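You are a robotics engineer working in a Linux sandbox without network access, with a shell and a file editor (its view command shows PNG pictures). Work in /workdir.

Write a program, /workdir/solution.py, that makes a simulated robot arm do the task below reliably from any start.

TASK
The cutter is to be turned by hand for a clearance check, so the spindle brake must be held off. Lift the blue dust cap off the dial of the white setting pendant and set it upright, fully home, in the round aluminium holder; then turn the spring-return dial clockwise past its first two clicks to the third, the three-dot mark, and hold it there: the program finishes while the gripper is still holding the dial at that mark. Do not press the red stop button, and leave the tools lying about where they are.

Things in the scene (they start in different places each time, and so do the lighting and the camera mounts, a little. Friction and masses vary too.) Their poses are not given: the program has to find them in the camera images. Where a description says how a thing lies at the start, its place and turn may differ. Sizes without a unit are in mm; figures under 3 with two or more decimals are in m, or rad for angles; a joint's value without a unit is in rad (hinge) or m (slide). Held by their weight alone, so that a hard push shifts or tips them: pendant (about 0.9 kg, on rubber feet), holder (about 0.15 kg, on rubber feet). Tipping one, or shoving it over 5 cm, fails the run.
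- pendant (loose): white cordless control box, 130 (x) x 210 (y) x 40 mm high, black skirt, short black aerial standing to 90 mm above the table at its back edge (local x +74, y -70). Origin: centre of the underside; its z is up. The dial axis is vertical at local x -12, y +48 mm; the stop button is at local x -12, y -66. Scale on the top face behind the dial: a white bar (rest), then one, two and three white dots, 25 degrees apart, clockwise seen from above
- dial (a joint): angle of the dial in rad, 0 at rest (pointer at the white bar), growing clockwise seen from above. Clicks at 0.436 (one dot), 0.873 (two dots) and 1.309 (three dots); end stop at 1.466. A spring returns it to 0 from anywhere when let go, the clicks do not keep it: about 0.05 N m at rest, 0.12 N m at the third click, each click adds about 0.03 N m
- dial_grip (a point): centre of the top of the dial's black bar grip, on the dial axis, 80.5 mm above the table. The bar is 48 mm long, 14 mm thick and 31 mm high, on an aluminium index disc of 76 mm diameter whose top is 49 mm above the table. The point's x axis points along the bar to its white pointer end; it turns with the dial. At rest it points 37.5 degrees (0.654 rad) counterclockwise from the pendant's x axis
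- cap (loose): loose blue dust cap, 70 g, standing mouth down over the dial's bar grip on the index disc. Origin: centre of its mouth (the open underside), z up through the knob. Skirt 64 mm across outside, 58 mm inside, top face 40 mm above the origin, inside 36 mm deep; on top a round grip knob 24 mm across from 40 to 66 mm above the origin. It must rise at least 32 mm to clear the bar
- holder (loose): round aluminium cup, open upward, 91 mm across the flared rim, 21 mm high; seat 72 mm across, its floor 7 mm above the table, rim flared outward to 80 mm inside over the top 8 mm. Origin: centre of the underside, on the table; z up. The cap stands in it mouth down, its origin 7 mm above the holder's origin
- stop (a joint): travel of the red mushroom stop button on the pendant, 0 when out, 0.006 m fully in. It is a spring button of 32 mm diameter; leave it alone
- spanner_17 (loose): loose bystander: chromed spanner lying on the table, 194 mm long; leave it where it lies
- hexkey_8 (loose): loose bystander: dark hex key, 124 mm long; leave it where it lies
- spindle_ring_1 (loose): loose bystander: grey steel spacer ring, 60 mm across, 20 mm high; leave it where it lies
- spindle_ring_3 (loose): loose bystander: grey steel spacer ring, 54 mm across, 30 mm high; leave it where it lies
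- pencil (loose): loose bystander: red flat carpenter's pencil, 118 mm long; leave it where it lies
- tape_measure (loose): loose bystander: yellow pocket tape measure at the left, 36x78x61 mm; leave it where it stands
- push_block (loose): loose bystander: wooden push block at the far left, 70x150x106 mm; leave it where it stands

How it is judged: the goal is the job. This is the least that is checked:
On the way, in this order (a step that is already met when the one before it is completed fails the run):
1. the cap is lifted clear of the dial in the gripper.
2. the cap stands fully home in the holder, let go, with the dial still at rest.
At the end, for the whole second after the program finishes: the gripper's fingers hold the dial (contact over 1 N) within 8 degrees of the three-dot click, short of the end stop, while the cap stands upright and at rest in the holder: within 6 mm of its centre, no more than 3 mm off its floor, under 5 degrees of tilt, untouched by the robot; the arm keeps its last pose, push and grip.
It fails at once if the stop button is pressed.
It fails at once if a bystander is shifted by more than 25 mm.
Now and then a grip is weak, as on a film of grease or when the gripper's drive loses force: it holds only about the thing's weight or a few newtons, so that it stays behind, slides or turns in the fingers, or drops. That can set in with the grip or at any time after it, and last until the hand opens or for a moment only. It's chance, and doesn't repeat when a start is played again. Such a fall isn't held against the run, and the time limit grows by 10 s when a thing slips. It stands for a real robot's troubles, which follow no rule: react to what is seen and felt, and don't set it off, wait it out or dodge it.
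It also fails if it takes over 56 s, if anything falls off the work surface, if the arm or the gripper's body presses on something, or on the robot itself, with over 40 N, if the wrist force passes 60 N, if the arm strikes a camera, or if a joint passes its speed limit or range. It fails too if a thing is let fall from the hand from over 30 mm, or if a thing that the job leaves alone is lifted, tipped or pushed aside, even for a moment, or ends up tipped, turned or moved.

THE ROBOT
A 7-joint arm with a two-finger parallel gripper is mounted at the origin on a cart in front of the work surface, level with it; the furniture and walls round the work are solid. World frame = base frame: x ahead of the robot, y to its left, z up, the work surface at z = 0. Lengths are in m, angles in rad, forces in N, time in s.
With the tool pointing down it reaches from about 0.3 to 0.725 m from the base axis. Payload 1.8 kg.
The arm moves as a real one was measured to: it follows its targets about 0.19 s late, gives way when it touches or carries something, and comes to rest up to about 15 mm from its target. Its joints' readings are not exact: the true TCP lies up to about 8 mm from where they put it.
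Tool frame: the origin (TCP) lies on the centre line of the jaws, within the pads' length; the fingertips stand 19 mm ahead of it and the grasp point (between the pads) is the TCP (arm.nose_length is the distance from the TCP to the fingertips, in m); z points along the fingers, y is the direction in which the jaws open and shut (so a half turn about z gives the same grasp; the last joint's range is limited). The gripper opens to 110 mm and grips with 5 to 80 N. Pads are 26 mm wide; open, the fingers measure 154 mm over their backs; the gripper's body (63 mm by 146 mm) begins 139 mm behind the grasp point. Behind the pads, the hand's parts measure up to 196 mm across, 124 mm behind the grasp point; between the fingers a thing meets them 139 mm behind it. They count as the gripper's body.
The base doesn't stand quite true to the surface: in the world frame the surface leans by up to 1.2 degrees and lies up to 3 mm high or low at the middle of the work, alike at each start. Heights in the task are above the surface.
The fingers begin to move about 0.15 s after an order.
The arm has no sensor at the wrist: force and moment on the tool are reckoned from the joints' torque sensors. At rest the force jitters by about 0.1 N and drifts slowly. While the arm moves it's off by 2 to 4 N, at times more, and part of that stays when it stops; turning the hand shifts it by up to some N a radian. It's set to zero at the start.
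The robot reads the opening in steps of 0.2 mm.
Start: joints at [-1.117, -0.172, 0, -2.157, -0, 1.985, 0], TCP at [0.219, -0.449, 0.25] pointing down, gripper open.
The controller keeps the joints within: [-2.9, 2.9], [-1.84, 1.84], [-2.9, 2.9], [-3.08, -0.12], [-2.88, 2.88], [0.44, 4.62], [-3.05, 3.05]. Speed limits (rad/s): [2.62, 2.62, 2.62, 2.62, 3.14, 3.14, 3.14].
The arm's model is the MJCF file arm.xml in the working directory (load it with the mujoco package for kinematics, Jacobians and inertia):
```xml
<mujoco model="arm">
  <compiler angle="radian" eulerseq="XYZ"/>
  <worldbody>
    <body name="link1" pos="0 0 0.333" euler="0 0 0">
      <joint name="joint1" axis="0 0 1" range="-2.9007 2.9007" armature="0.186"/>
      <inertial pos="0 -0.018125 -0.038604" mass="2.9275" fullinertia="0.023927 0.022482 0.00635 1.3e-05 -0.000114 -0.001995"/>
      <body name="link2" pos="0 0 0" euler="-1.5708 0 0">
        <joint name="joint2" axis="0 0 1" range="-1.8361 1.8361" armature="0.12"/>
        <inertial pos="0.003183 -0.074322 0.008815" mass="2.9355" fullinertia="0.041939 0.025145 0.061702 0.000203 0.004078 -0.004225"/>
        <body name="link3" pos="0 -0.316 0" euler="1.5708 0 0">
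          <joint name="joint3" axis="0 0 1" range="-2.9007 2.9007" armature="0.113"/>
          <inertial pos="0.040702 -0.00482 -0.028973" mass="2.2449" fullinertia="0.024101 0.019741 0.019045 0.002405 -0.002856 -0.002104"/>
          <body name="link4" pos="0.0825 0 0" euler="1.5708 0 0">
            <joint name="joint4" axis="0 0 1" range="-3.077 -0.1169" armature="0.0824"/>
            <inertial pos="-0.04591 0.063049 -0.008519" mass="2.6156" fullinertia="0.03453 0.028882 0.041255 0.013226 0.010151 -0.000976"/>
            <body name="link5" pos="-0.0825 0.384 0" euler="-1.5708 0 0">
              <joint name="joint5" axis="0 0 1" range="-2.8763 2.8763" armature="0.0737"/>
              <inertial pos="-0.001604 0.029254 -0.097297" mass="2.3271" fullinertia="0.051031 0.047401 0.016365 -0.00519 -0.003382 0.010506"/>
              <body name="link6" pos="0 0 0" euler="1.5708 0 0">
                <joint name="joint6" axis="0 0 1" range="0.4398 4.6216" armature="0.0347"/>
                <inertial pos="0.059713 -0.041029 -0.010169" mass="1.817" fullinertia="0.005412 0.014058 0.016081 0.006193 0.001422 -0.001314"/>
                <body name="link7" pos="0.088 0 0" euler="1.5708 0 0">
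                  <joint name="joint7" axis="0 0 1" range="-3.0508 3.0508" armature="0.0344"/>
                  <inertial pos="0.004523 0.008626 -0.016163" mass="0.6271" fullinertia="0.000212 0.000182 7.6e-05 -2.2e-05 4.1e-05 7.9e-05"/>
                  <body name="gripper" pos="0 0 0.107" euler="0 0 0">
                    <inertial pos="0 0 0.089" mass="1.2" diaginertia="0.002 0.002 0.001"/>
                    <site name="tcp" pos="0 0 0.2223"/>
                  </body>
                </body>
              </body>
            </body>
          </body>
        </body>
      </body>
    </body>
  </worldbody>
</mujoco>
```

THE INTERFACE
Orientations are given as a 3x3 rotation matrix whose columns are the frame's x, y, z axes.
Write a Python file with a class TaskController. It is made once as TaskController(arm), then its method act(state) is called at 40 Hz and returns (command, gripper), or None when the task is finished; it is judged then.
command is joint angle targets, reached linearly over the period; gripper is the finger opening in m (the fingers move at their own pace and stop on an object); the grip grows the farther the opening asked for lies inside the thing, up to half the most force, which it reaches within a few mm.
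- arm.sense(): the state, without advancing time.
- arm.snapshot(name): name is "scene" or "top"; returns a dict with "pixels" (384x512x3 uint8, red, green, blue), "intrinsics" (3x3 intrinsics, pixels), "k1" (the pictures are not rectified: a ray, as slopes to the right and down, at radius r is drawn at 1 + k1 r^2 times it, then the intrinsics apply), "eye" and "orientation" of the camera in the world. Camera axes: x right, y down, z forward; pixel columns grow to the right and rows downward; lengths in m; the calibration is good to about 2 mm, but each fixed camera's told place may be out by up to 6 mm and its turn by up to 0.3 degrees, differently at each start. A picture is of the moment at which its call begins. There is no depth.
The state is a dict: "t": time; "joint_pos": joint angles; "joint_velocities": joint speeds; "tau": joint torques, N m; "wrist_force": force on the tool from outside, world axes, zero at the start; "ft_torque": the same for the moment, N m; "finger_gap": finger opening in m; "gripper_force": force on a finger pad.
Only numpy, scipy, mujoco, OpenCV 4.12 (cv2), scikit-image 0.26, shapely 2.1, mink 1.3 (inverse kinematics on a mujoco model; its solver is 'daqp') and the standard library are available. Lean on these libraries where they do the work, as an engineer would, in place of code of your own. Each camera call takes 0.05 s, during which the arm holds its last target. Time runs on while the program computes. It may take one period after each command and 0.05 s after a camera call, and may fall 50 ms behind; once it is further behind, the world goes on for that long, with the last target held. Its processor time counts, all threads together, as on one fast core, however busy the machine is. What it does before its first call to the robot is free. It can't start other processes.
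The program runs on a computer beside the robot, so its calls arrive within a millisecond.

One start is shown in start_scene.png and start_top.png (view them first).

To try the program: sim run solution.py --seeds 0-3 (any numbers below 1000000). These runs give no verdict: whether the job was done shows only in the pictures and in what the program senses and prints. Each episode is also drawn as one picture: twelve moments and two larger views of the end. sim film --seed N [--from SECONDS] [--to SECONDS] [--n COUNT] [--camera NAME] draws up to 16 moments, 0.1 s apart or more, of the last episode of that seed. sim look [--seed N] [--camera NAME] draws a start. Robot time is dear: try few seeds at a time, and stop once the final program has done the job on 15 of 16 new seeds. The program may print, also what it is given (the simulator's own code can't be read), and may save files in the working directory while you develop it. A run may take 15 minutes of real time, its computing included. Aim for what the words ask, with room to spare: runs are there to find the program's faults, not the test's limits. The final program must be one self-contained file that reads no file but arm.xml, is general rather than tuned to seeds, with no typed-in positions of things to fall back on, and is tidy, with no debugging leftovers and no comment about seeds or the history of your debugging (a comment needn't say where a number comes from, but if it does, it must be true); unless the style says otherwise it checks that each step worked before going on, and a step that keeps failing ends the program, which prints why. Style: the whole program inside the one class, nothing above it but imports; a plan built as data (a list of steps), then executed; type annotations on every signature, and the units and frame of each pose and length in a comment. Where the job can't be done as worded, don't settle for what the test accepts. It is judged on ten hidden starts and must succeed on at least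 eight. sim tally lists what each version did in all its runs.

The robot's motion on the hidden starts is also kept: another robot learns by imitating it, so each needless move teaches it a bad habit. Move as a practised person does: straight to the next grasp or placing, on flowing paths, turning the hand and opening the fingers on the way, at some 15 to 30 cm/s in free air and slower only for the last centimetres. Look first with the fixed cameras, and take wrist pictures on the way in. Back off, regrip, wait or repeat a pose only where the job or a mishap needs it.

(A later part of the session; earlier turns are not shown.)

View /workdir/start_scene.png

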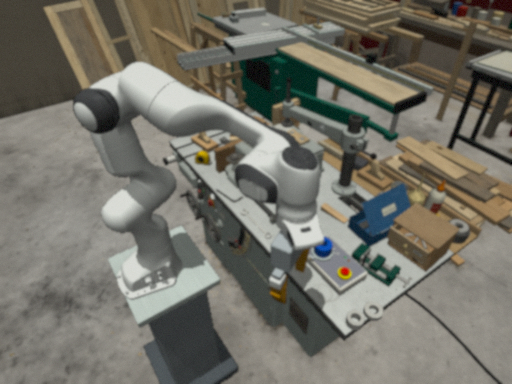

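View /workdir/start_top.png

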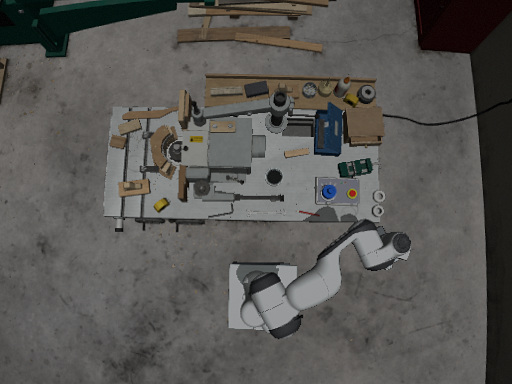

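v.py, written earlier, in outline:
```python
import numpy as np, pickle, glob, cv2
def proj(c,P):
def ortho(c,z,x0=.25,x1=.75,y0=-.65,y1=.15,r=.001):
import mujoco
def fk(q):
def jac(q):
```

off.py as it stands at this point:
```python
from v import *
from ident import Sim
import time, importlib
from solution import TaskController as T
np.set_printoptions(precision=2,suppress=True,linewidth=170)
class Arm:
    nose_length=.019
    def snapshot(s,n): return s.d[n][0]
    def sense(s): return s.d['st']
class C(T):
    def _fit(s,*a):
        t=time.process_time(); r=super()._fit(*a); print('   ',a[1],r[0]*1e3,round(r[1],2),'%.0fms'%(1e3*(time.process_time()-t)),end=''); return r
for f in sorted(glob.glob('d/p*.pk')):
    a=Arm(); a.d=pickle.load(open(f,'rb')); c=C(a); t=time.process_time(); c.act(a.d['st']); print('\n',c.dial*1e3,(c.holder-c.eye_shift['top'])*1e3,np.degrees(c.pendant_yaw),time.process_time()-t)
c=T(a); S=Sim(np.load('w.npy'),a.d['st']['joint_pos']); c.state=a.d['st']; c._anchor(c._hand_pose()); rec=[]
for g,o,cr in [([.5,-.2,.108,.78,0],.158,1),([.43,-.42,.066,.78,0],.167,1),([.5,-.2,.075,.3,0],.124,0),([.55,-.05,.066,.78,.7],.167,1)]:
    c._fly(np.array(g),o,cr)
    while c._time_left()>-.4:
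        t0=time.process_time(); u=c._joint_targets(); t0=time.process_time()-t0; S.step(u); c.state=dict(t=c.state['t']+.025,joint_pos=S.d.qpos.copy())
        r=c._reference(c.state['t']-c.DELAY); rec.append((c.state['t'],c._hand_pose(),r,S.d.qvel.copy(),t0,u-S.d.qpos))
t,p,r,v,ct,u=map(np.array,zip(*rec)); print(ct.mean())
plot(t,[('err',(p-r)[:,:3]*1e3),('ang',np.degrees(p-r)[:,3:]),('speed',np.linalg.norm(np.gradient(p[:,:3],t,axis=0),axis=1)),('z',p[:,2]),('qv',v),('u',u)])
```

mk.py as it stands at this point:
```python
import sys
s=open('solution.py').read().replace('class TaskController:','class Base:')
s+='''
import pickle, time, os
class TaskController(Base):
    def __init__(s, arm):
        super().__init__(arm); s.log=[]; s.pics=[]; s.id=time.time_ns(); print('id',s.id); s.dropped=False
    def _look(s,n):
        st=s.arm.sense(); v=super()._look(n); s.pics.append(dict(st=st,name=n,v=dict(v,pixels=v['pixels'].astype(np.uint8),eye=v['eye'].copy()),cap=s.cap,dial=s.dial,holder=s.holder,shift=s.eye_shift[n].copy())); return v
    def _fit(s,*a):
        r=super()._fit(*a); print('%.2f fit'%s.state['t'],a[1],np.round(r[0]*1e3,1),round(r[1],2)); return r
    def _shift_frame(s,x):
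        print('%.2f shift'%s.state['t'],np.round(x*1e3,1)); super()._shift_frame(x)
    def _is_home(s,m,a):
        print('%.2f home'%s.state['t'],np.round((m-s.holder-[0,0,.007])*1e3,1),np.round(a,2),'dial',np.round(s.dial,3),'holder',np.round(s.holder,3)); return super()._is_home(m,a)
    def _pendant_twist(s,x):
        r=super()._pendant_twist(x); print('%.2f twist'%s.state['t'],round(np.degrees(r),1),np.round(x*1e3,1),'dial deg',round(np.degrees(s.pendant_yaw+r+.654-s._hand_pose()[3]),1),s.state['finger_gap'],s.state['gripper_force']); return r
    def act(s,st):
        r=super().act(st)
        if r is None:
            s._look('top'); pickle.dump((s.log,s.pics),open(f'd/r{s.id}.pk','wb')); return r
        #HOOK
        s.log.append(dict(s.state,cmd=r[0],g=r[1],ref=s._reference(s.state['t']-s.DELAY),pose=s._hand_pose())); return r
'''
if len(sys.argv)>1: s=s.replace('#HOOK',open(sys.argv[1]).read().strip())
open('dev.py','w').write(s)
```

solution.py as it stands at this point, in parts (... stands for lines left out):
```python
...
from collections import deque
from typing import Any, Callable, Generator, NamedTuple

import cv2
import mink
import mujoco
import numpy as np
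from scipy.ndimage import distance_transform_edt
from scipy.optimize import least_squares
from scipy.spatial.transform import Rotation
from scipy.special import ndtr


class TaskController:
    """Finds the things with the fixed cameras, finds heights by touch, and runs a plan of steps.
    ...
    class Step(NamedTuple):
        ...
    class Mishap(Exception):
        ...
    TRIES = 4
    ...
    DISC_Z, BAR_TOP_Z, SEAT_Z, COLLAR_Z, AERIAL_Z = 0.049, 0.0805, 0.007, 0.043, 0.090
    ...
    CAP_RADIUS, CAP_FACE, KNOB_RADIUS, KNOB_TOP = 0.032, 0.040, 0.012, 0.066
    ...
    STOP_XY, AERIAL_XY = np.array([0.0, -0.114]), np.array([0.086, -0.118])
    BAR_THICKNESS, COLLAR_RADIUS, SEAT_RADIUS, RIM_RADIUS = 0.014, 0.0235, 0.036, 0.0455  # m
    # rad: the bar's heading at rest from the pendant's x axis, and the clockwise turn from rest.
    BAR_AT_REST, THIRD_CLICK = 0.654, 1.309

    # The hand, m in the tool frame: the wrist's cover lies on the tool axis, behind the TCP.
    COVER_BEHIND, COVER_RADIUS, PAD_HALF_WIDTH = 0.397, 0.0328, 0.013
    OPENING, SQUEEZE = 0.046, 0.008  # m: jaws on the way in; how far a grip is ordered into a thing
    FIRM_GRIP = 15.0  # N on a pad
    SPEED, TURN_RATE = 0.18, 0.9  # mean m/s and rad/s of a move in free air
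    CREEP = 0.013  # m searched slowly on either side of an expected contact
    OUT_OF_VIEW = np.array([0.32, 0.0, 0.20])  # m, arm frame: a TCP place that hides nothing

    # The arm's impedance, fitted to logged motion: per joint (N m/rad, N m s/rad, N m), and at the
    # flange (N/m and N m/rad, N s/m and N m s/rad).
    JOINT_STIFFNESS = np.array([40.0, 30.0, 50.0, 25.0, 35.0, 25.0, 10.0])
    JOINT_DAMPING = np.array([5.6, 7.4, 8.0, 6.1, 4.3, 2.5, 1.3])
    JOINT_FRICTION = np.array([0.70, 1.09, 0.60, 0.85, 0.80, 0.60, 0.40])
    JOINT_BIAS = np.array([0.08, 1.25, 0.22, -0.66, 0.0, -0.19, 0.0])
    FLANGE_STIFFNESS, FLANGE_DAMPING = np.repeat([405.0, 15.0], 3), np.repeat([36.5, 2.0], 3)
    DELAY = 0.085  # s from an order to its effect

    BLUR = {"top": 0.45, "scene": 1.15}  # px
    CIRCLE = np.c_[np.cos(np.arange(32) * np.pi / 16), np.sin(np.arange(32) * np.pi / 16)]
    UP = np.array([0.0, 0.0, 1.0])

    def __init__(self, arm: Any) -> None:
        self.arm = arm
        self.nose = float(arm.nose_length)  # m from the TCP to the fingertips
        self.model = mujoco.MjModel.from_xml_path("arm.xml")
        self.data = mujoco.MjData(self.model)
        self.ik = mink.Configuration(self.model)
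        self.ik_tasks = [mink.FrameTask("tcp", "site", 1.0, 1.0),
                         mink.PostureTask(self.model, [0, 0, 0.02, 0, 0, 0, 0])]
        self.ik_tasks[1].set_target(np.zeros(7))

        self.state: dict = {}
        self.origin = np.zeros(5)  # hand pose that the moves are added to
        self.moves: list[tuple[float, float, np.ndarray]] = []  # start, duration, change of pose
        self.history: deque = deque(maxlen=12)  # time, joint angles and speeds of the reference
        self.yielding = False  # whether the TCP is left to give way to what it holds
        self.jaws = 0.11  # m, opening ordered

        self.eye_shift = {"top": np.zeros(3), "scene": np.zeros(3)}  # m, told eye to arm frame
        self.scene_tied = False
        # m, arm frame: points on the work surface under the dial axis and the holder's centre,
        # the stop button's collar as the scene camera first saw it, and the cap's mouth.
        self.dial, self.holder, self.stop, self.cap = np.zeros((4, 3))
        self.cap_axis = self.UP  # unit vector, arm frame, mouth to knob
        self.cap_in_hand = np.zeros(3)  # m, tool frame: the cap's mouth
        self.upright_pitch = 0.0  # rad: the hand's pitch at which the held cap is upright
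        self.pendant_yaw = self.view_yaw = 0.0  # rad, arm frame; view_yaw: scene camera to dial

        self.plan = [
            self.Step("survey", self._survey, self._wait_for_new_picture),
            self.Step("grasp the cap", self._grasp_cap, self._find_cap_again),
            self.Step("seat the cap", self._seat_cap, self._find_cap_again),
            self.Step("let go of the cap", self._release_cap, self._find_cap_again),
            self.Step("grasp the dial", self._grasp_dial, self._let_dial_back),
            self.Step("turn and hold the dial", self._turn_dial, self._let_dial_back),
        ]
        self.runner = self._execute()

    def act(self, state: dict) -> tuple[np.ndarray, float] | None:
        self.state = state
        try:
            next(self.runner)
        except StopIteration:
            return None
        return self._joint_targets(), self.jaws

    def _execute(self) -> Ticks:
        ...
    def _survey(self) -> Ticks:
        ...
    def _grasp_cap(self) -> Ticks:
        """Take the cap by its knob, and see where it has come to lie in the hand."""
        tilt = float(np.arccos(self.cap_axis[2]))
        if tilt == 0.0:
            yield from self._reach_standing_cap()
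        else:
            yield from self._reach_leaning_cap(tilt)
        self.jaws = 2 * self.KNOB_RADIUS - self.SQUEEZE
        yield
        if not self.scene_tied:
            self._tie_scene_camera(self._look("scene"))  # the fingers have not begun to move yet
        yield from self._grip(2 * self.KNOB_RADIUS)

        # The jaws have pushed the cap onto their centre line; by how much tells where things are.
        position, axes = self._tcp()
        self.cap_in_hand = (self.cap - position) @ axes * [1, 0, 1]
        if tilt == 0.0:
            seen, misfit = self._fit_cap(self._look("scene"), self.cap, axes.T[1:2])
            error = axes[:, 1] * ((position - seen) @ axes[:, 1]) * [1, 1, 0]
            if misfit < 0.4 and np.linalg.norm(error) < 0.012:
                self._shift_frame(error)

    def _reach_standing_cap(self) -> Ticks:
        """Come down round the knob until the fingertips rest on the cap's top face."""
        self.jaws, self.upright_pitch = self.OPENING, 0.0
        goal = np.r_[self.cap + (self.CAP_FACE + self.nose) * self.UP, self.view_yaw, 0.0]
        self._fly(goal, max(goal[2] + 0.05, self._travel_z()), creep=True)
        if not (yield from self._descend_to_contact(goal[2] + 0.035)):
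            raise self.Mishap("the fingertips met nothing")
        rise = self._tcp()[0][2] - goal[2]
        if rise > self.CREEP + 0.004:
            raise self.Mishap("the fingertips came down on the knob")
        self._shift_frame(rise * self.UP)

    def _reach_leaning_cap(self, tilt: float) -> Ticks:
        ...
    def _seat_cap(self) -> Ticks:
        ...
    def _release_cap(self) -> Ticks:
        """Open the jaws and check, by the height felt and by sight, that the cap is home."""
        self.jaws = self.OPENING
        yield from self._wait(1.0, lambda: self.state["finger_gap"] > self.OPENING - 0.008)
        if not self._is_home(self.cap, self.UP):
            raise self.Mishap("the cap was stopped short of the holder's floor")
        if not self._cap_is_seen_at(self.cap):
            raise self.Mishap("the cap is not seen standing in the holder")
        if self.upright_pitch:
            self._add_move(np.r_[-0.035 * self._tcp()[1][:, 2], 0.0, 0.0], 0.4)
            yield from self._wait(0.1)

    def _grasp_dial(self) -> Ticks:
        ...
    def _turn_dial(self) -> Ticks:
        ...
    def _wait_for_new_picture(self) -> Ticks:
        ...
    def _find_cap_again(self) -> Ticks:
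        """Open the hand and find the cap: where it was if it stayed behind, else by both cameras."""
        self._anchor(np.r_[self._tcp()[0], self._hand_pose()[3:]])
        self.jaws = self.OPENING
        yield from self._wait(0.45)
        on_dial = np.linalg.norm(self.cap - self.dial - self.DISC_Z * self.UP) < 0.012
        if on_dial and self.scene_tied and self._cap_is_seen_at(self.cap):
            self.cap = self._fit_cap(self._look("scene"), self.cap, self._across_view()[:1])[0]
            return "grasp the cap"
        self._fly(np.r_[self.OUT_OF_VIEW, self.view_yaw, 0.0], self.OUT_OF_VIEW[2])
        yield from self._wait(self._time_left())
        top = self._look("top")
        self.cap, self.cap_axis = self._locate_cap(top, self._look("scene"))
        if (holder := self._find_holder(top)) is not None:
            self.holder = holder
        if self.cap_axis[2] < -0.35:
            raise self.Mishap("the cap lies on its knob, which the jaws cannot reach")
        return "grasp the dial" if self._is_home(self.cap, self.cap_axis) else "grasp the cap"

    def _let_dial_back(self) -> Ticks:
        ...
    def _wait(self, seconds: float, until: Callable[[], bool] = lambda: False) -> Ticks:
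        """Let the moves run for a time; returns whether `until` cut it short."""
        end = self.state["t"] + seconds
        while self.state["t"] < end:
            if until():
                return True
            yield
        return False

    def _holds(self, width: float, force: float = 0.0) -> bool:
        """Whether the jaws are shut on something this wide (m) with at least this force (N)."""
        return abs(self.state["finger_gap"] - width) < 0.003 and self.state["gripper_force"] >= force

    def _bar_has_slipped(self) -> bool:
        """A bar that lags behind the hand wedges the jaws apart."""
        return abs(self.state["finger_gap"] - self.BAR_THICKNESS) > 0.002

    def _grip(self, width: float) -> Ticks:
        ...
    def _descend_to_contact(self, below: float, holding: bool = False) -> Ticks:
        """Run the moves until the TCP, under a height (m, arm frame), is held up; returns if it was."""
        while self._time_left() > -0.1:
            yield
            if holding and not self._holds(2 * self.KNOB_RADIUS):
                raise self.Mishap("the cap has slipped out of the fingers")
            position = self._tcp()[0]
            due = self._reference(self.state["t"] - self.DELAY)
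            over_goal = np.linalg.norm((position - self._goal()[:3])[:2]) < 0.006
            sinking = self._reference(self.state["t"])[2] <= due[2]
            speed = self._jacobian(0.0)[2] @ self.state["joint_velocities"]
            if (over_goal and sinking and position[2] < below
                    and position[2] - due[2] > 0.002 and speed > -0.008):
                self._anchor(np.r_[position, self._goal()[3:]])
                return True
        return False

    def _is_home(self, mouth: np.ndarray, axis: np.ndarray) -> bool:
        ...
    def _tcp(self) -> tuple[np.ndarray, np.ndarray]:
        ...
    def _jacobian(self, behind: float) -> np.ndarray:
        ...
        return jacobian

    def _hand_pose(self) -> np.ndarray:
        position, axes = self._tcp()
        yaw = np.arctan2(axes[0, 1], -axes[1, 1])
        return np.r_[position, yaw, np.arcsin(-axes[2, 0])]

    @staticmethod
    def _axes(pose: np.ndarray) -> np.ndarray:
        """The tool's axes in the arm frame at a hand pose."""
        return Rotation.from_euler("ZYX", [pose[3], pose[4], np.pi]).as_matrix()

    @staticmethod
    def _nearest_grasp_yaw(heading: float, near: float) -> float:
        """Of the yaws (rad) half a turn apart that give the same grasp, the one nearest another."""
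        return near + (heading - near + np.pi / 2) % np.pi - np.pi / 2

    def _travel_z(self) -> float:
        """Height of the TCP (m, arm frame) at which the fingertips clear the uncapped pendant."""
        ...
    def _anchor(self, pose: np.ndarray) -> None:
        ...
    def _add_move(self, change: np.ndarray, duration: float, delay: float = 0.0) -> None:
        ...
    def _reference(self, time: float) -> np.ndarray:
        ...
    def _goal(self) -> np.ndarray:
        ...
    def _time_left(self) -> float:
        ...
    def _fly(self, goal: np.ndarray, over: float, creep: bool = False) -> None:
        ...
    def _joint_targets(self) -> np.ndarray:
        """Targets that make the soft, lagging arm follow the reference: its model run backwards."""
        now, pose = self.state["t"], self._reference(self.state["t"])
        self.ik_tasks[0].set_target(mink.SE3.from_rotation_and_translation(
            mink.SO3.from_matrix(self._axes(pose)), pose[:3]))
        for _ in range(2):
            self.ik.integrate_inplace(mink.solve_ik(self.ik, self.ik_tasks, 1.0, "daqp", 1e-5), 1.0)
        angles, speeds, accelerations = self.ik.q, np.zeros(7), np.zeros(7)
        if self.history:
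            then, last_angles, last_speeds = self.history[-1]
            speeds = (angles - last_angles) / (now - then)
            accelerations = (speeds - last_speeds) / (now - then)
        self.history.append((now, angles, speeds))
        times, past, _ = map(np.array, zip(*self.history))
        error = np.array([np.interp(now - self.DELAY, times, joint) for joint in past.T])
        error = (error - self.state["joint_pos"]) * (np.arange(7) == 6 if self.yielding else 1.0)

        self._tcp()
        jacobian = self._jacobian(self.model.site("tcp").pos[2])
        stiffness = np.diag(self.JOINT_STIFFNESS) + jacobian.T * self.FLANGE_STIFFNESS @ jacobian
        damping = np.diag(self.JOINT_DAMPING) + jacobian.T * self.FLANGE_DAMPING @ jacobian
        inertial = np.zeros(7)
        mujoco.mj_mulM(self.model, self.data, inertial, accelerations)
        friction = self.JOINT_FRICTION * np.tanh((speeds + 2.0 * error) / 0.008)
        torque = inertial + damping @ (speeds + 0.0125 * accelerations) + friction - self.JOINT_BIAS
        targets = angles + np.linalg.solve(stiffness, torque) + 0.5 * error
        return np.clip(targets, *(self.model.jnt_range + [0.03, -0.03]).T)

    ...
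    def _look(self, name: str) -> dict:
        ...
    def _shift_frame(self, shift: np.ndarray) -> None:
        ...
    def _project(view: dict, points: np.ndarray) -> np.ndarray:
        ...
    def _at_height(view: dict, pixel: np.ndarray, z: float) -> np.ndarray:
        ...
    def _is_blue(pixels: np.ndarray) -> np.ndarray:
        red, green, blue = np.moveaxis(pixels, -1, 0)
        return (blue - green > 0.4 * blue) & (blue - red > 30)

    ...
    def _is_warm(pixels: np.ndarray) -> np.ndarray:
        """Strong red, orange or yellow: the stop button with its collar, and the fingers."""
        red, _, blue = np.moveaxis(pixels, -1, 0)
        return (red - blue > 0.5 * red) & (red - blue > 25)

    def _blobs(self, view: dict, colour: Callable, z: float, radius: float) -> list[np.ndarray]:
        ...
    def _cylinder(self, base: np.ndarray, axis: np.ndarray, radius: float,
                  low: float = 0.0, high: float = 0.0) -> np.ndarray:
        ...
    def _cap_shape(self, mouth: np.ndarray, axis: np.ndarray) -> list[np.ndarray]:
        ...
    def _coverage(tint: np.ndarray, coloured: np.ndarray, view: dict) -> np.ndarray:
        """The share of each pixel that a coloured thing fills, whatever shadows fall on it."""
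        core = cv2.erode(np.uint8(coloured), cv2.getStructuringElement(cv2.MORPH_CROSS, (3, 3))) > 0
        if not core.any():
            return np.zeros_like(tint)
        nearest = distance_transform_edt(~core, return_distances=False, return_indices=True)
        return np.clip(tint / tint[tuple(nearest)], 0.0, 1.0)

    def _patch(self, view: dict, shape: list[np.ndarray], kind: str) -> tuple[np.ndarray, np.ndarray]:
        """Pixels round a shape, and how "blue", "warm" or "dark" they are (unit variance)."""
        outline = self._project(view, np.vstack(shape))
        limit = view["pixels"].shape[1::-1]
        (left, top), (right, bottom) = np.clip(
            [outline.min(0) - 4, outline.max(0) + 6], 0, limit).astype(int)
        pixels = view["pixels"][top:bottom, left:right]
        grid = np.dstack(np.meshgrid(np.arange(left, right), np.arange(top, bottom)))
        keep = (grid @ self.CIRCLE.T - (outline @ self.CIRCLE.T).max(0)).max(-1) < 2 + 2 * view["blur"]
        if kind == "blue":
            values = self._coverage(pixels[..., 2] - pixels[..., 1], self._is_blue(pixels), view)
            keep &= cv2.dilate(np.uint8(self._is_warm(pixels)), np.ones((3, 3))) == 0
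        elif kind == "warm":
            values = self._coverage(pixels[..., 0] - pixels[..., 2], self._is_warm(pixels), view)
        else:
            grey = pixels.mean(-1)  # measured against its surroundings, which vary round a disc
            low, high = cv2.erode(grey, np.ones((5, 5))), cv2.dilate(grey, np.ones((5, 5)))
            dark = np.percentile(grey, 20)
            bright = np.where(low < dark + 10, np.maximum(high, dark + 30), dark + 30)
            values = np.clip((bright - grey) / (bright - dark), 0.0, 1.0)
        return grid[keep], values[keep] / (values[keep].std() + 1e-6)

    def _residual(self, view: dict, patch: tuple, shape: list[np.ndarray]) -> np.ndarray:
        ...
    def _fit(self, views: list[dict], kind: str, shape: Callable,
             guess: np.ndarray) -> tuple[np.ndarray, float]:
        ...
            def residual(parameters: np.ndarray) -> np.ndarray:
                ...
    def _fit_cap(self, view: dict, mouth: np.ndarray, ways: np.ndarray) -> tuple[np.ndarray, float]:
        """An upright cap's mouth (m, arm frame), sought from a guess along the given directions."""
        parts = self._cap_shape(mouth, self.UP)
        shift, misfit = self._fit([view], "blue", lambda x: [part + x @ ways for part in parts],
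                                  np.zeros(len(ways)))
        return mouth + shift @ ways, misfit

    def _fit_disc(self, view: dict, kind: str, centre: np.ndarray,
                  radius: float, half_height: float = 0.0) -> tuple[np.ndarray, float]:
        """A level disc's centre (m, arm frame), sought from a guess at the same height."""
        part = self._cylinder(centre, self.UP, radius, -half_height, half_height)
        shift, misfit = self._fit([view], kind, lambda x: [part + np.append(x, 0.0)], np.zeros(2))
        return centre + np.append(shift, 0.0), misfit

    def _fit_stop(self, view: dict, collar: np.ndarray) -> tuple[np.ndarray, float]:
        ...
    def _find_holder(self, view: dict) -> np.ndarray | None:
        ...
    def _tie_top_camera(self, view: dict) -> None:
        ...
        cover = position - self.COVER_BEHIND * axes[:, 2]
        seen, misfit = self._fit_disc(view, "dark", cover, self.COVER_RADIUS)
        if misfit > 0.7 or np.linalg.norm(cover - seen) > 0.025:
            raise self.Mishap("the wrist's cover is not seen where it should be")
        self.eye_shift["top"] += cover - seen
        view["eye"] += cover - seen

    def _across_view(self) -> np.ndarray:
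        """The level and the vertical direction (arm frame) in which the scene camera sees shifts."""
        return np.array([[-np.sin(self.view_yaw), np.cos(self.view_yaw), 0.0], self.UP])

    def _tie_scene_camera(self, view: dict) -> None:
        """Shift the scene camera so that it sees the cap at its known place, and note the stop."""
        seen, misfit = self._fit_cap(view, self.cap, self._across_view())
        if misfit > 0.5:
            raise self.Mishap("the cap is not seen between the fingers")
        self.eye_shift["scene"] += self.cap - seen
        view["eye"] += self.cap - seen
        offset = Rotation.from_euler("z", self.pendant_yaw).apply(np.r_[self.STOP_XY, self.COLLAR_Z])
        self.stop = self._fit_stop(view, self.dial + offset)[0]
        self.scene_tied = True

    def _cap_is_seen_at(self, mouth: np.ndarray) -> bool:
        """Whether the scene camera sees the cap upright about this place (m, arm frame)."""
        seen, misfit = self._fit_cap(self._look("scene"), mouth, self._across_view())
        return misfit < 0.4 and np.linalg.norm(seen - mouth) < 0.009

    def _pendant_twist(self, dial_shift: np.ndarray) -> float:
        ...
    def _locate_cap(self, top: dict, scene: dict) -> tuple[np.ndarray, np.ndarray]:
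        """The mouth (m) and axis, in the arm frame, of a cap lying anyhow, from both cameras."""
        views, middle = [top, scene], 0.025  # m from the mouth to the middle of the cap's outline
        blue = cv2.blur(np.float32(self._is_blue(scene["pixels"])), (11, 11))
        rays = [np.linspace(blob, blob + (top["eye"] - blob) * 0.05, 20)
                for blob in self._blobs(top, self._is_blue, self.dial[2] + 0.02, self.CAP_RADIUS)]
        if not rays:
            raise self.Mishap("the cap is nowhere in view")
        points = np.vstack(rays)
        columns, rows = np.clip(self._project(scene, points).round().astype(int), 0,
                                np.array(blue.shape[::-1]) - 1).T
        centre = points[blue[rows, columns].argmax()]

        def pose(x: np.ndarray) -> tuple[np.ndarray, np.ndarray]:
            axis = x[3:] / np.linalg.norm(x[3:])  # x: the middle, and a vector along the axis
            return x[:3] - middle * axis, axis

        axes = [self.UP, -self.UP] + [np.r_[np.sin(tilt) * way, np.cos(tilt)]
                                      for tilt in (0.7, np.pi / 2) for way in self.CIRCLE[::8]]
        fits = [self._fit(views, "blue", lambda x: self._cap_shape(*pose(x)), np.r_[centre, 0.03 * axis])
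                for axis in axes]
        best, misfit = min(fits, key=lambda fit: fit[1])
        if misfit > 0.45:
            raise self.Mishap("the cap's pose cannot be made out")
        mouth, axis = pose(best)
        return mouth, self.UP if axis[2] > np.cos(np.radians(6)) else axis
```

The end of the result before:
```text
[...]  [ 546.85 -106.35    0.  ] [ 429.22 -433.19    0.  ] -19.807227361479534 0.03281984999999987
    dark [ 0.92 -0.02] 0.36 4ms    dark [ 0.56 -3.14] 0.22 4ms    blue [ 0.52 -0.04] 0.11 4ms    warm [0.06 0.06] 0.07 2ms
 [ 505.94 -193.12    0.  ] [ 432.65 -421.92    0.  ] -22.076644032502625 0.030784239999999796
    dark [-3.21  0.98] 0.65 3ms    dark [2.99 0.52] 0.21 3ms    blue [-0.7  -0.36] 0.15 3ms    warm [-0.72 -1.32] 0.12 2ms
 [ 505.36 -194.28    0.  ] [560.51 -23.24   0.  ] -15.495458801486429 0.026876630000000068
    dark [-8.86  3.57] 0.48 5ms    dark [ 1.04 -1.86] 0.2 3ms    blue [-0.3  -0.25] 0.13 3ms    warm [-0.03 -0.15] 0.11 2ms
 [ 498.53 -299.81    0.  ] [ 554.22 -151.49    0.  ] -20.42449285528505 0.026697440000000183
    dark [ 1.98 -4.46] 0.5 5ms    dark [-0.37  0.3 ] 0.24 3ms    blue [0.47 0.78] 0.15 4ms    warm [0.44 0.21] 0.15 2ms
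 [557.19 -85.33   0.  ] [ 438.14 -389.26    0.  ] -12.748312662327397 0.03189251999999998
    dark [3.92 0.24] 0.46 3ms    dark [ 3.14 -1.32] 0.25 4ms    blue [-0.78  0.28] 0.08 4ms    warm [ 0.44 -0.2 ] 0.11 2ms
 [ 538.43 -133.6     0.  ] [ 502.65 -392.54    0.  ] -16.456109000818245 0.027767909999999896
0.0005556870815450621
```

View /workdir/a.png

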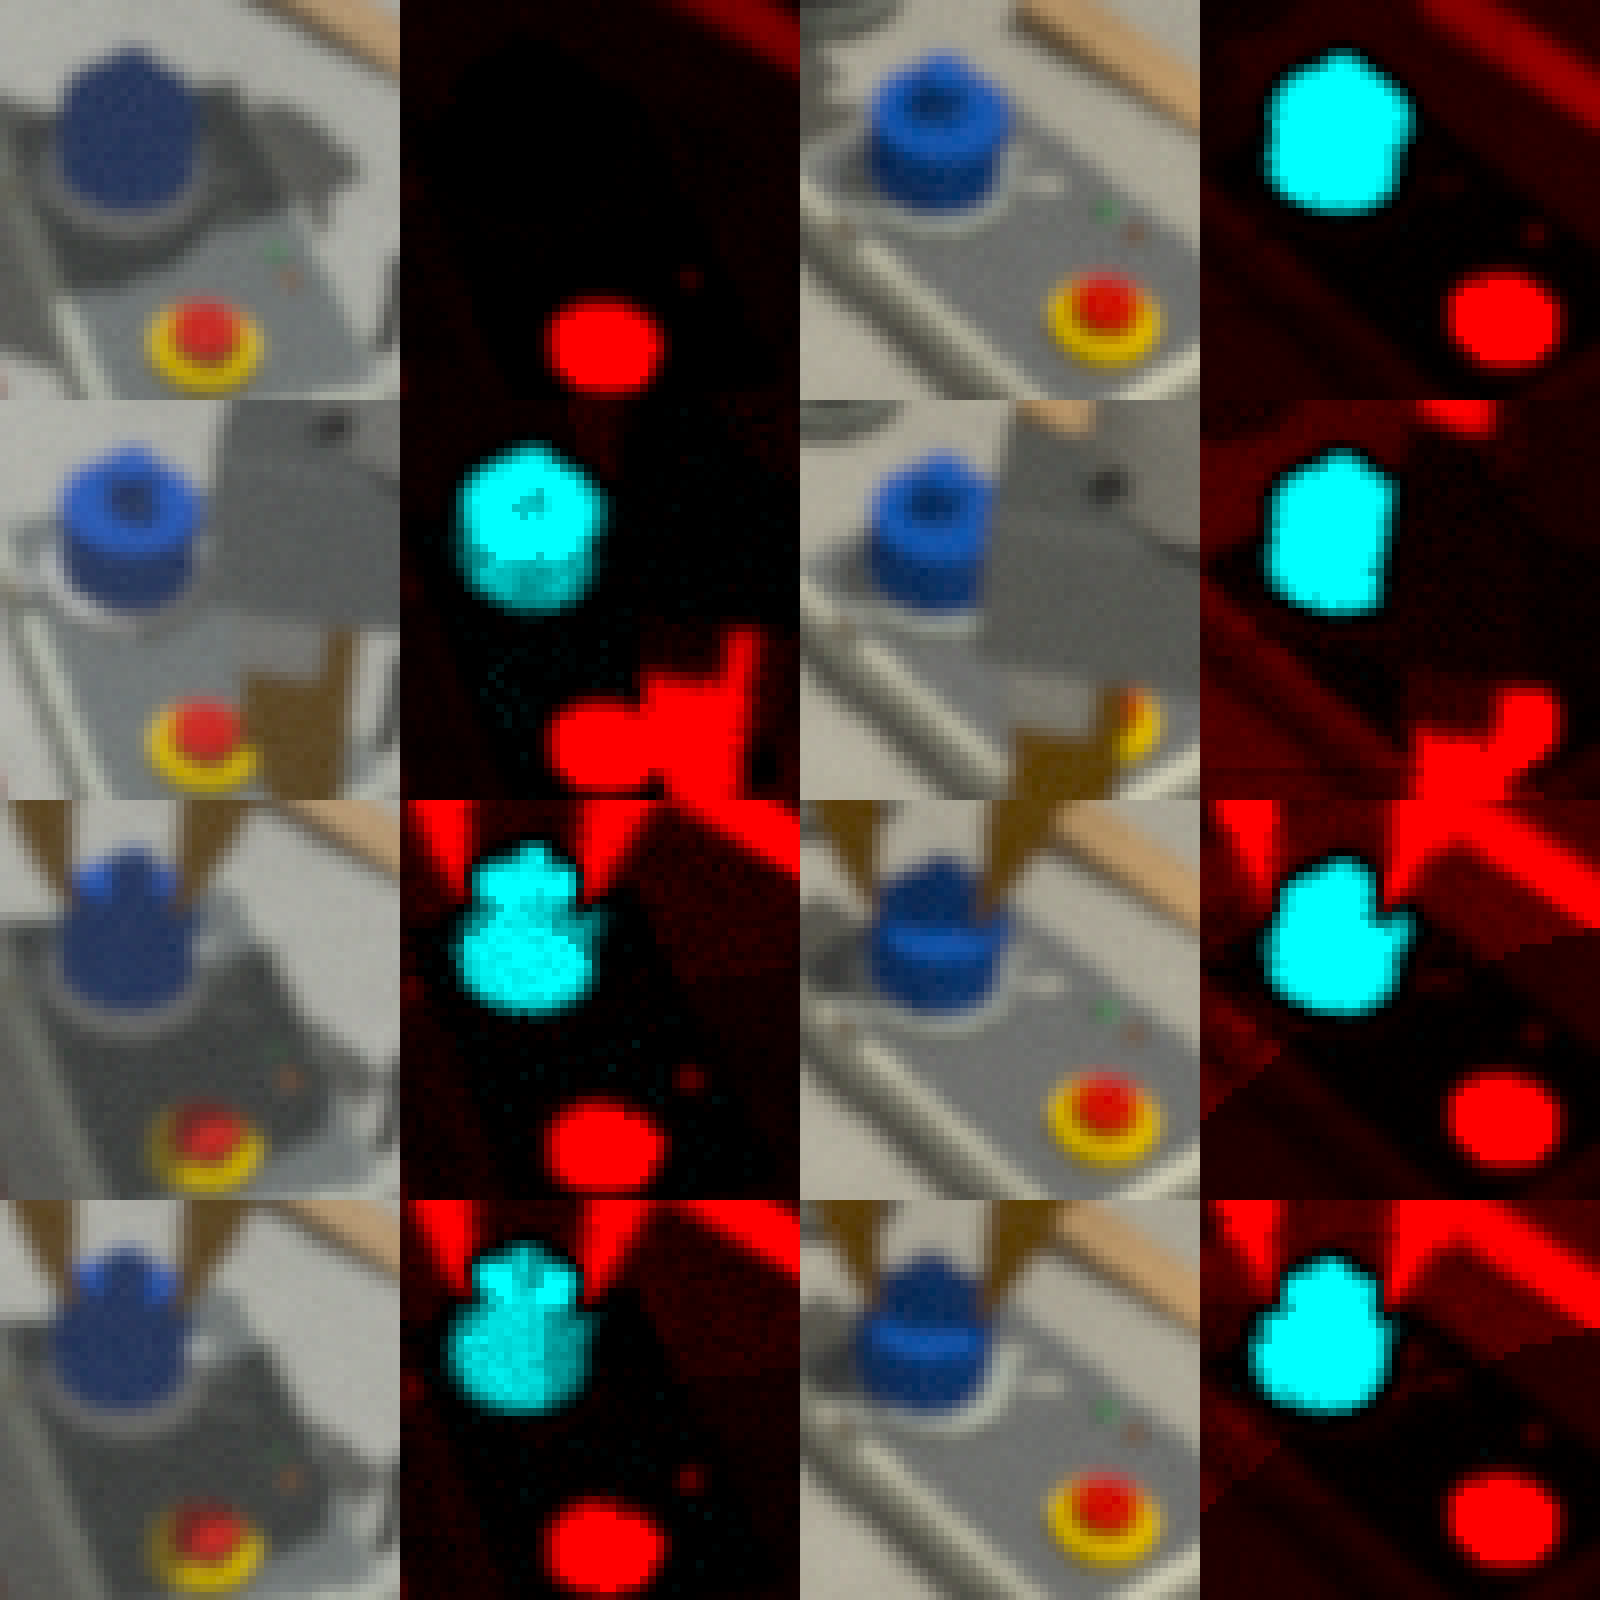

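```bash
cd /workdir; python - <<'E'
import re
s=open('solution.py').read()
def rep(a,b,n=1):
    global s
    assert s.count(a)>=1,a
    s=s.replace(a,b)
a=s.index("    @staticmethod\n    def _coverage"); b=s.index("    def _patch(")
s=s[:a]+s[b:]
rep("from scipy.ndimage import distance_transform_edt\n","")
rep("""            values = self._coverage(pixels[..., 2] - pixels[..., 1], self._is_blue(pixels), view)
            keep &= cv2.dilate(np.uint8(self._is_warm(pixels)), np.ones((3, 3))) == 0
""","""            values = np.maximum(1 - pixels[..., 1] / (pixels[..., 2] + 1), 0.0)  # ratios ignore shadows
""")
rep("self._coverage(pixels[..., 0] - pixels[..., 2], self._is_warm(pixels), view)","np.maximum(1 - pixels[..., 2] / (pixels[..., 0] + 1), 0.0)")
rep("""* view["blur"]
        if kind""","""* view["blur"]
        keep &= grid[..., 1] >= view.get("first_row", 0)
        if kind""")
rep("(blue - green > 0.4 * blue) & (blue - red > 30)","blue - green > np.maximum(np.maximum(0.25 * blue, 0.58 * (blue - red)), 20)")
rep("Strong red, orange or yellow: the stop button with its collar, and the fingers.","Strong red or yellow, as on the stop button and its collar.")
rep('''    def _fit_disc(''','''    def _fit_skirt(self, view: dict, mouth: np.ndarray) -> tuple[np.ndarray, float]:
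        """As _fit_cap, in the scene camera, using only the part that fingers cannot hide."""
        first_row = self._project(view, mouth + 0.6 * self.CAP_FACE * self.UP)[1]
        across = np.array([-np.sin(self.view_yaw), np.cos(self.view_yaw), 0.0])
        return self._fit_cap(dict(view, first_row=first_row), mouth, np.array([across, self.UP]))

    def _fit_disc(''')
a=s.index("    def _across_view"); b=s.index("    def _tie_scene_camera")
s=s[:a]+s[b:]
rep('self._fit_cap(self._look("scene"), self.cap, axes.T[1:2])','self._fit_skirt(self._look("scene"), self.cap)')
rep('self._fit_cap(view, self.cap, self._across_view())','self._fit_skirt(view, self.cap)')
rep('self._fit_cap(self._look("scene"), mouth, self._across_view())','self._fit_skirt(self._look("scene"), mouth)')
rep('''self._cap_is_seen_at(self.cap):
            self.cap = self._fit_cap(self._look("scene"), self.cap, self._across_view()[:1])[0]
''','''self._cap_is_seen_at(self.cap):
''')
# own clock
s=s.replace('self.state["t"]','self.clock')
rep("        self.state: dict = {}\n","        self.state: dict = {}\n        self.clock = 0.0  # s of motion: it stands still while the program looks and computes\n")
rep("        self.state = state\n","        self.state = state\n        self.clock += self.PERIOD\n")
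rep("    DELAY = 0.085  # s from an order to its effect","    PERIOD, DELAY = 0.025, 0.085  # s between orders, and from an order to its effect")
rep("0.0125 * accelerations","self.PERIOD / 2 * accelerations")
# gap
rep('''        return abs(self.state["finger_gap"] - width) < 0.003 and self.state["gripper_force"] >= force''','''        return abs(self._held_width() - width) < 0.004 and self.state["gripper_force"] >= force''')
rep('''    def _holds(''','''    def _held_width(self) -> float:
        """Width (m) of what is between the pads, which give under the grip."""
        return self.state["finger_gap"] + self.PAD_GIVE * self.state["gripper_force"]

    def _holds(''')
rep('abs(self.state["finger_gap"] - self.BAR_THICKNESS) > 0.002','abs(self._held_width() - self.BAR_THICKNESS) > 0.0025')
rep("    FIRM_GRIP = 15.0  # N on a pad\n","    FIRM_GRIP, PAD_GIVE = 25.0, 8e-5  # N on a pad; m of opening lost per N\n")
rep("SQUEEZE = 0.046, 0.008","SQUEEZE = 0.046, 0.010")
rep('''        self._shift_frame(rise * self.UP)
''','''        self._shift_frame(rise * self.UP)
        self._add_move(np.r_[0.002 * self.UP, 0.0, 0.0], 0.15)  # so the closing tips drag nothing
''')
rep('''        yield
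        if not self.scene_tied:''','''        yield from self._wait(0.07)
        if not self.scene_tied:''')
rep('''            if (over_goal and sinking and position[2] < below
                    and position[2] - due[2] > 0.002 and speed > -0.008):
''','''            stalled = sinking and position[2] - due[2] > 0.002 and speed > -0.008
            tips_loaded = not holding and self.state["gripper_force"] > 2.0
            if over_goal and position[2] < below and (stalled or tips_loaded):
''')
a=s.index("        def pose(x:"); b=s.index("        if misfit > 0.45:")
s=s[:a]+'''        def pose(x: np.ndarray, near: np.ndarray) -> tuple[np.ndarray, np.ndarray]:
            """x (m): the middle, and the sideways shift of the knob's end of the axis `near`."""
            axis = middle * near + x[3:] @ np.linalg.svd(near[None])[2][1:]
            axis /= np.linalg.norm(axis)
            return x[:3] - middle * axis, axis

        fits = []
        for near in [self.UP, -self.UP] + [np.r_[np.sin(tilt) * way, np.cos(tilt)]
                                           for tilt in (0.7, np.pi / 2) for way in self.CIRCLE[::8]]:
            x, misfit = self._fit(views, "blue", lambda x: self._cap_shape(*pose(x, near)),
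                                  np.r_[centre, 0.0, 0.0])
            fits.append((misfit, *pose(x, near)))
        misfit, mouth, axis = min(fits, key=lambda fit: fit[0])
'''+s[b:]
rep("        mouth, axis = pose(best)\n","")
open('solution.py','w').write(s)
E
sed -i "s/s._reference(s.state\['t'\]-s.DELAY)/s._reference(s.clock-s.DELAY)/" mk.py
sed -i '/^c=T(a); S=Sim/,$d' off.py
cat > off2.py <<'E'
from v import *
from solution import TaskController as T
import time
np.set_printoptions(precision=1,suppress=True,linewidth=170)
class Arm:
    nose_length=.019
    def snapshot(s,n): return s.d[n]
    def sense(s): return s.d['st']
ims=[]
for f,g in zip(sorted(glob.glob('d/m*.pk')),sorted(glob.glob('d/r*.pk'))):
    L,P=pickle.load(open(f,'rb')); a=Arm(); a.d=P[0]; c=T(a); c.act(a.d['st']); print(c.dial*1e3,np.degrees(c.pendant_yaw))
    V=[]
    for d in P[3:4]: a.d=d; V.append(c._look('scene'))
    L,R=pickle.load(open(g,'rb')); mk=lambda r:dict(r['v'],pixels=r['v']['pixels'].astype(float),eye=r['v']['eye']-r['shift']+c.eye_shift[r['name']])
    for r in R[1:3]: V.append(mk(r))
    W=np.array([[-np.sin(c.view_yaw), np.cos(c.view_yaw), 0.0],[0,0,1]]); st=c.dial+.114*np.array([np.sin(c.pendant_yaw),-np.cos(c.pendant_yaw),0])+[0,0,.043]
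    for v in V:
        s,m=c._fit_skirt(v,c.cap); s2,m2=c._fit_cap(v,c.cap,W); y,m3=c._fit_stop(v,st)
        print('skirt',W@(s-c.cap)*1e3,round(m,2),'cap',W@(s2-c.cap)*1e3,round(m2,2),'stop',W@(y-st)*1e3,(y-st)*1e3,round(m3,2))
    c._tie_scene_camera(V[1])
    for i in range(1,len(R)-1):
        if R[i]['name']=='top': t=time.process_time(); m,ax=c._locate_cap(mk(R[i]),mk(R[i+1])); print((m-c.cap)*1e3,ax*100,time.process_time()-t)
E
export OMP_NUM_THREADS=1; python off2.py; python off.py
```

```text
[ 506. -193.    0.] -22.095827358945634
skirt [1.  2.7] 0.11 cap [ 0.1 -7.9] 0.32 stop [2. 0.] [-0.7  2.3  0. ] 0.15
skirt [1.2 2.4] 0.15 cap [ 1.  -4.8] 0.39 stop [1.3 0. ] [-0.8  1.1  0. ] 0.2
skirt [4.8 2.6] 0.15 cap [ 4.  -3.9] 0.39 stop [1.4 0. ] [-0.9  1.1  0. ] 0.2
[ 3.   2.8 -6.9] [-12.   -4.2  99.2] 0.53275406
[ 0.6  5.4 -7.3] [  0.   0. 100.] 0.5809350199999999
[-0.1  8.5 -6.9] [-9.4 -5.1 99.4] 0.5182436599999998
[ 531.2 -186.7    0. ] 1.8340219170661598
skirt [-2.6  6.9] 0.17 cap [-3.9 -2.9] 0.34 stop [-3.  0.] [ 3.2 -0.9  0. ] 0.13
skirt [-2.5  6.8] 0.15 cap [-2.9  3.5] 0.48 stop [-3.  0.] [ 3.3 -0.8  0. ] 0.13
skirt [3.8 6.8] 0.15 cap [ 3.1 -0.2] 0.48 stop [-2.9  0. ] [ 3.2 -0.9  0. ] 0.13
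[-10.2  -0.2  -2.7] [13.7 22.1 96.6] 0.6465115589999999
[ 21.1  -4.1 -14.3] [-27.2 -22.   93.7] 0.5993421400000001
    dark [-4.98  9.01] 0.46 7ms    dark [ 0.65 -2.18] 0.26 3ms    blue [-0.75  1.25] 0.22 5ms    warm [-0.16  0.54] 0.14 2ms
 [ 531.2  -186.67    0.  ] [600.79  -5.49   0.  ] 1.8340219170661598 0.03694955999999999
    dark [ 0.41 -7.36] 0.46 6ms    dark [ 1.13 -1.13] 0.25 4ms    blue [-1.29  0.53] 0.2 4ms    warm [ 0.33 -0.47] 0.16 2ms
 [535.81 -87.     0.  ] [ 473.67 -439.85    0.  ] -6.885641102684826 0.03366161999999995
    dark [4.8 0.9] 0.41 5ms    dark [ 3.05 -1.13] 0.2 4ms    blue [-1.72  0.03] 0.18 5ms    warm [ 0.33 -0.23] 0.14 2ms
 [ 546.58 -106.6     0.  ] [ 429.22 -433.19    0.  ] -19.64975551270517 0.03397300000000003
    dark [ 0.92 -0.02] 0.36 4ms    dark [ 0.56 -3.14] 0.22 4ms    blue [-0.24  0.17] 0.24 4ms    warm [0.09 0.24] 0.11 2ms
 [ 505.99 -193.01    0.  ] [ 432.65 -421.92    0.  ] -22.095827358945634 0.03347365000000002
    dark [-3.21  0.98] 0.65 4ms    dark [2.99 0.52] 0.21 5ms    blue [-1.32  1.01] 0.32 8ms    warm [-0.48 -0.97] 0.15 2ms
 [ 505.57 -193.71    0.  ] [560.51 -23.24   0.  ] -15.45431540369724 0.03348804000000005
    dark [-8.86  3.57] 0.48 7ms    dark [ 1.04 -1.86] 0.2 4ms    blue [-0.19  0.81] 0.28 7ms    warm [ 0.13 -0.21] 0.08 2ms
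 [ 499.2  -300.18    0.  ] [ 554.22 -151.49    0.  ] -20.72054237193833 0.03608175999999996
    dark [ 1.98 -4.46] 0.5 6ms    dark [-0.37  0.3 ] 0.24 4ms    blue [-2.18 -0.15] 0.17 5ms    warm [ 0.52 -0.02] 0.15 2ms
 [556.34 -85.17   0.  ] [ 438.14 -389.26    0.  ] -12.249078450193718 0.03609454999999995
    dark [3.92 0.24] 0.46 4ms    dark [ 3.14 -1.32] 0.25 4ms    blue [-0.66  0.79] 0.22 6ms    warm [0.32 0.21] 0.14 2ms
 [ 538.8  -133.32    0.  ] [ 502.65 -392.54    0.  ] -16.708292744339722 0.037455489999999925
```

```bash
cd /workdir; export OMP_NUM_THREADS=1; cp solution.py keep.py; for e in "np.maximum(pixels[..., 2] - pixels[..., 1],0)" "np.maximum(pixels[..., 2] - pixels[..., 1],0)/(pixels[..., 2]+100)" "np.maximum(pixels[..., 2] - pixels[..., 1],0)/(pixels[..., 2]-pixels[..., 1]+60)"; do python - "$e" <<'E'
import sys
s=open('keep.py').read().replace("np.maximum(1 - pixels[..., 1] / (pixels[..., 2] + 1), 0.0)",sys.argv[1]); open('solution.py','w').write(s)
E
echo "$e"; python off2.py; done; cp keep.py solution.py
```

```text
np.maximum(pixels[..., 2] - pixels[..., 1],0)
[ 506.1 -193.3    0. ] -22.223809884028572
skirt [1.4 2.6] 0.11 cap [ 0.6 -6.7] 0.3 stop [2.1 0. ] [-0.6  2.5  0. ] 0.15
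skirt [1.3 2.4] 0.15 cap [ 1.8 -4.2] 0.46 stop [1.4 0. ] [-0.7  1.3  0. ] 0.2
skirt [4.7 2.7] 0.15 cap [ 3.8 -3.2] 0.46 stop [1.5 0. ] [-0.8  1.3  0. ] 0.2
[-2.1  2.  -6.3] [  0.   0. 100.] 0.569978299
[-3.7  4.4 -6.4] [  0.   0. 100.] 0.53121288
[-4.4  7.  -6.4] [  0.   0. 100.] 0.5032287099999997
[ 531.3 -187.     0. ] 1.7860525318303981
skirt [-3.2  6. ] 0.18 cap [-4.  -4.9] 0.26 stop [-2.7  0. ] [ 3.2 -0.6  0. ] 0.13
skirt [-3.1  5.9] 0.2 cap [ -3.2 -23.8] 0.37 stop [-2.7  0. ] [ 3.3 -0.5  0. ] 0.13
skirt [3.  6.4] 0.2 cap [  1.7 -23.6] 0.36 stop [-2.7  0. ] [ 3.2 -0.5  0. ] 0.13
[ -5.3   8.9 -10.5] [  0.   0. 100.] 0.6285908199999999
[ 10.8 -10.  -11.1] [  0.   0. 100.] 0.6083301199999998
np.maximum(pixels[..., 2] - pixels[..., 1],0)/(pixels[..., 2]+100)
[ 505.9 -193.     0. ] -22.07177948663157
skirt [1.  2.7] 0.11 cap [ 0.2 -7.3] 0.31 stop [2.1 0. ] [-0.7  2.3  0. ] 0.15
skirt [1.1 2.5] 0.15 cap [ 1.1 -4.5] 0.41 stop [1.3 0. ] [-0.8  1.2  0. ] 0.2
skirt [4.6 2.8] 0.15 cap [ 3.7 -3.6] 0.41 stop [1.4 0. ] [-0.9  1.1  0. ] 0.2
[ 1.   2.2 -7.1] [  0.   0. 100.] 0.5880858889999999
[-0.7  5.  -7.3] [  0.   0. 100.] 0.5160763300000002
[-1.7  8.2 -7.2] [  0.   0. 100.] 0.4958617700000001
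[ 531.  -186.8    0. ] 1.9466884670003364
skirt [-3.2  7.2] 0.17 cap [-4.3 -5.2] 0.29 stop [-2.9  0. ] [ 3.2 -0.8  0. ] 0.13
skirt [-3.1  7.1] 0.17 cap [-3.6 -2. ] 0.52 stop [-2.9  0. ] [ 3.3 -0.7  0. ] 0.13
skirt [3.1 7.2] 0.17 cap [  1.7 -21.7] 0.38 stop [-2.9  0. ] [ 3.2 -0.8  0. ] 0.13
[  1.3  14.3 -13.2] [-13.3 -21.6  96.7] 0.6107971000000001
[ 18.4  -5.  -14. ] [-17.4 -19.   96.6] 0.59083533
np.maximum(pixels[..., 2] - pixels[..., 1],0)/(pixels[..., 2]-pixels[..., 1]+60)
[ 506.5 -193.3    0. ] -22.41426366512031
skirt [1.7 0.9] 0.09 cap [ 0.9 -6.2] 0.26 stop [2.1 0. ] [-0.7  2.3  0. ] 0.15
skirt [1.6 0.8] 0.12 cap [ 1.6 -3.9] 0.37 stop [1.3 0. ] [-0.8  1.2  0. ] 0.2
skirt [5. 1.] 0.11 cap [ 4.3 -3.2] 0.37 stop [1.4 0. ] [-0.9  1.1  0. ] 0.2
[ 0.   3.2 -3.7] [  0.   0. 100.] 0.4464415989999999
[-2.   5.8 -3.8] [  0.   0. 100.] 0.45786794
[-2.9  8.7 -3.5] [  0.   0. 100.] 0.47389663000000004
[ 531.6 -187.2    0. ] 1.6646896025872182
skirt [-2.8  5.4] 0.15 cap [-3.6 -3. ] 0.24 stop [-2.6  0. ] [ 3.2 -0.4  0. ] 0.13
skirt [-2.7  5.2] 0.15 cap [ -3.  -15.6] 0.43 stop [-2.6  0. ] [ 3.3 -0.3  0. ] 0.13
skirt [3.5 5.4] 0.15 cap [  2.1 -16.9] 0.41 stop [-2.6  0. ] [ 3.2 -0.4  0. ] 0.13
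[-3.9 10.2 -8.6] [  0.   0. 100.] 0.64039629
[12.4 -9.8 -9.1] [  0.   0. 100.] 0.54422177
/workdir/solution.py:543: RuntimeWarning: invalid value encountered in divide
  values = np.maximum(pixels[..., 2] - pixels[..., 1],0)/(pixels[..., 2]-pixels[..., 1]+60)  # ratios ignore shadows
```

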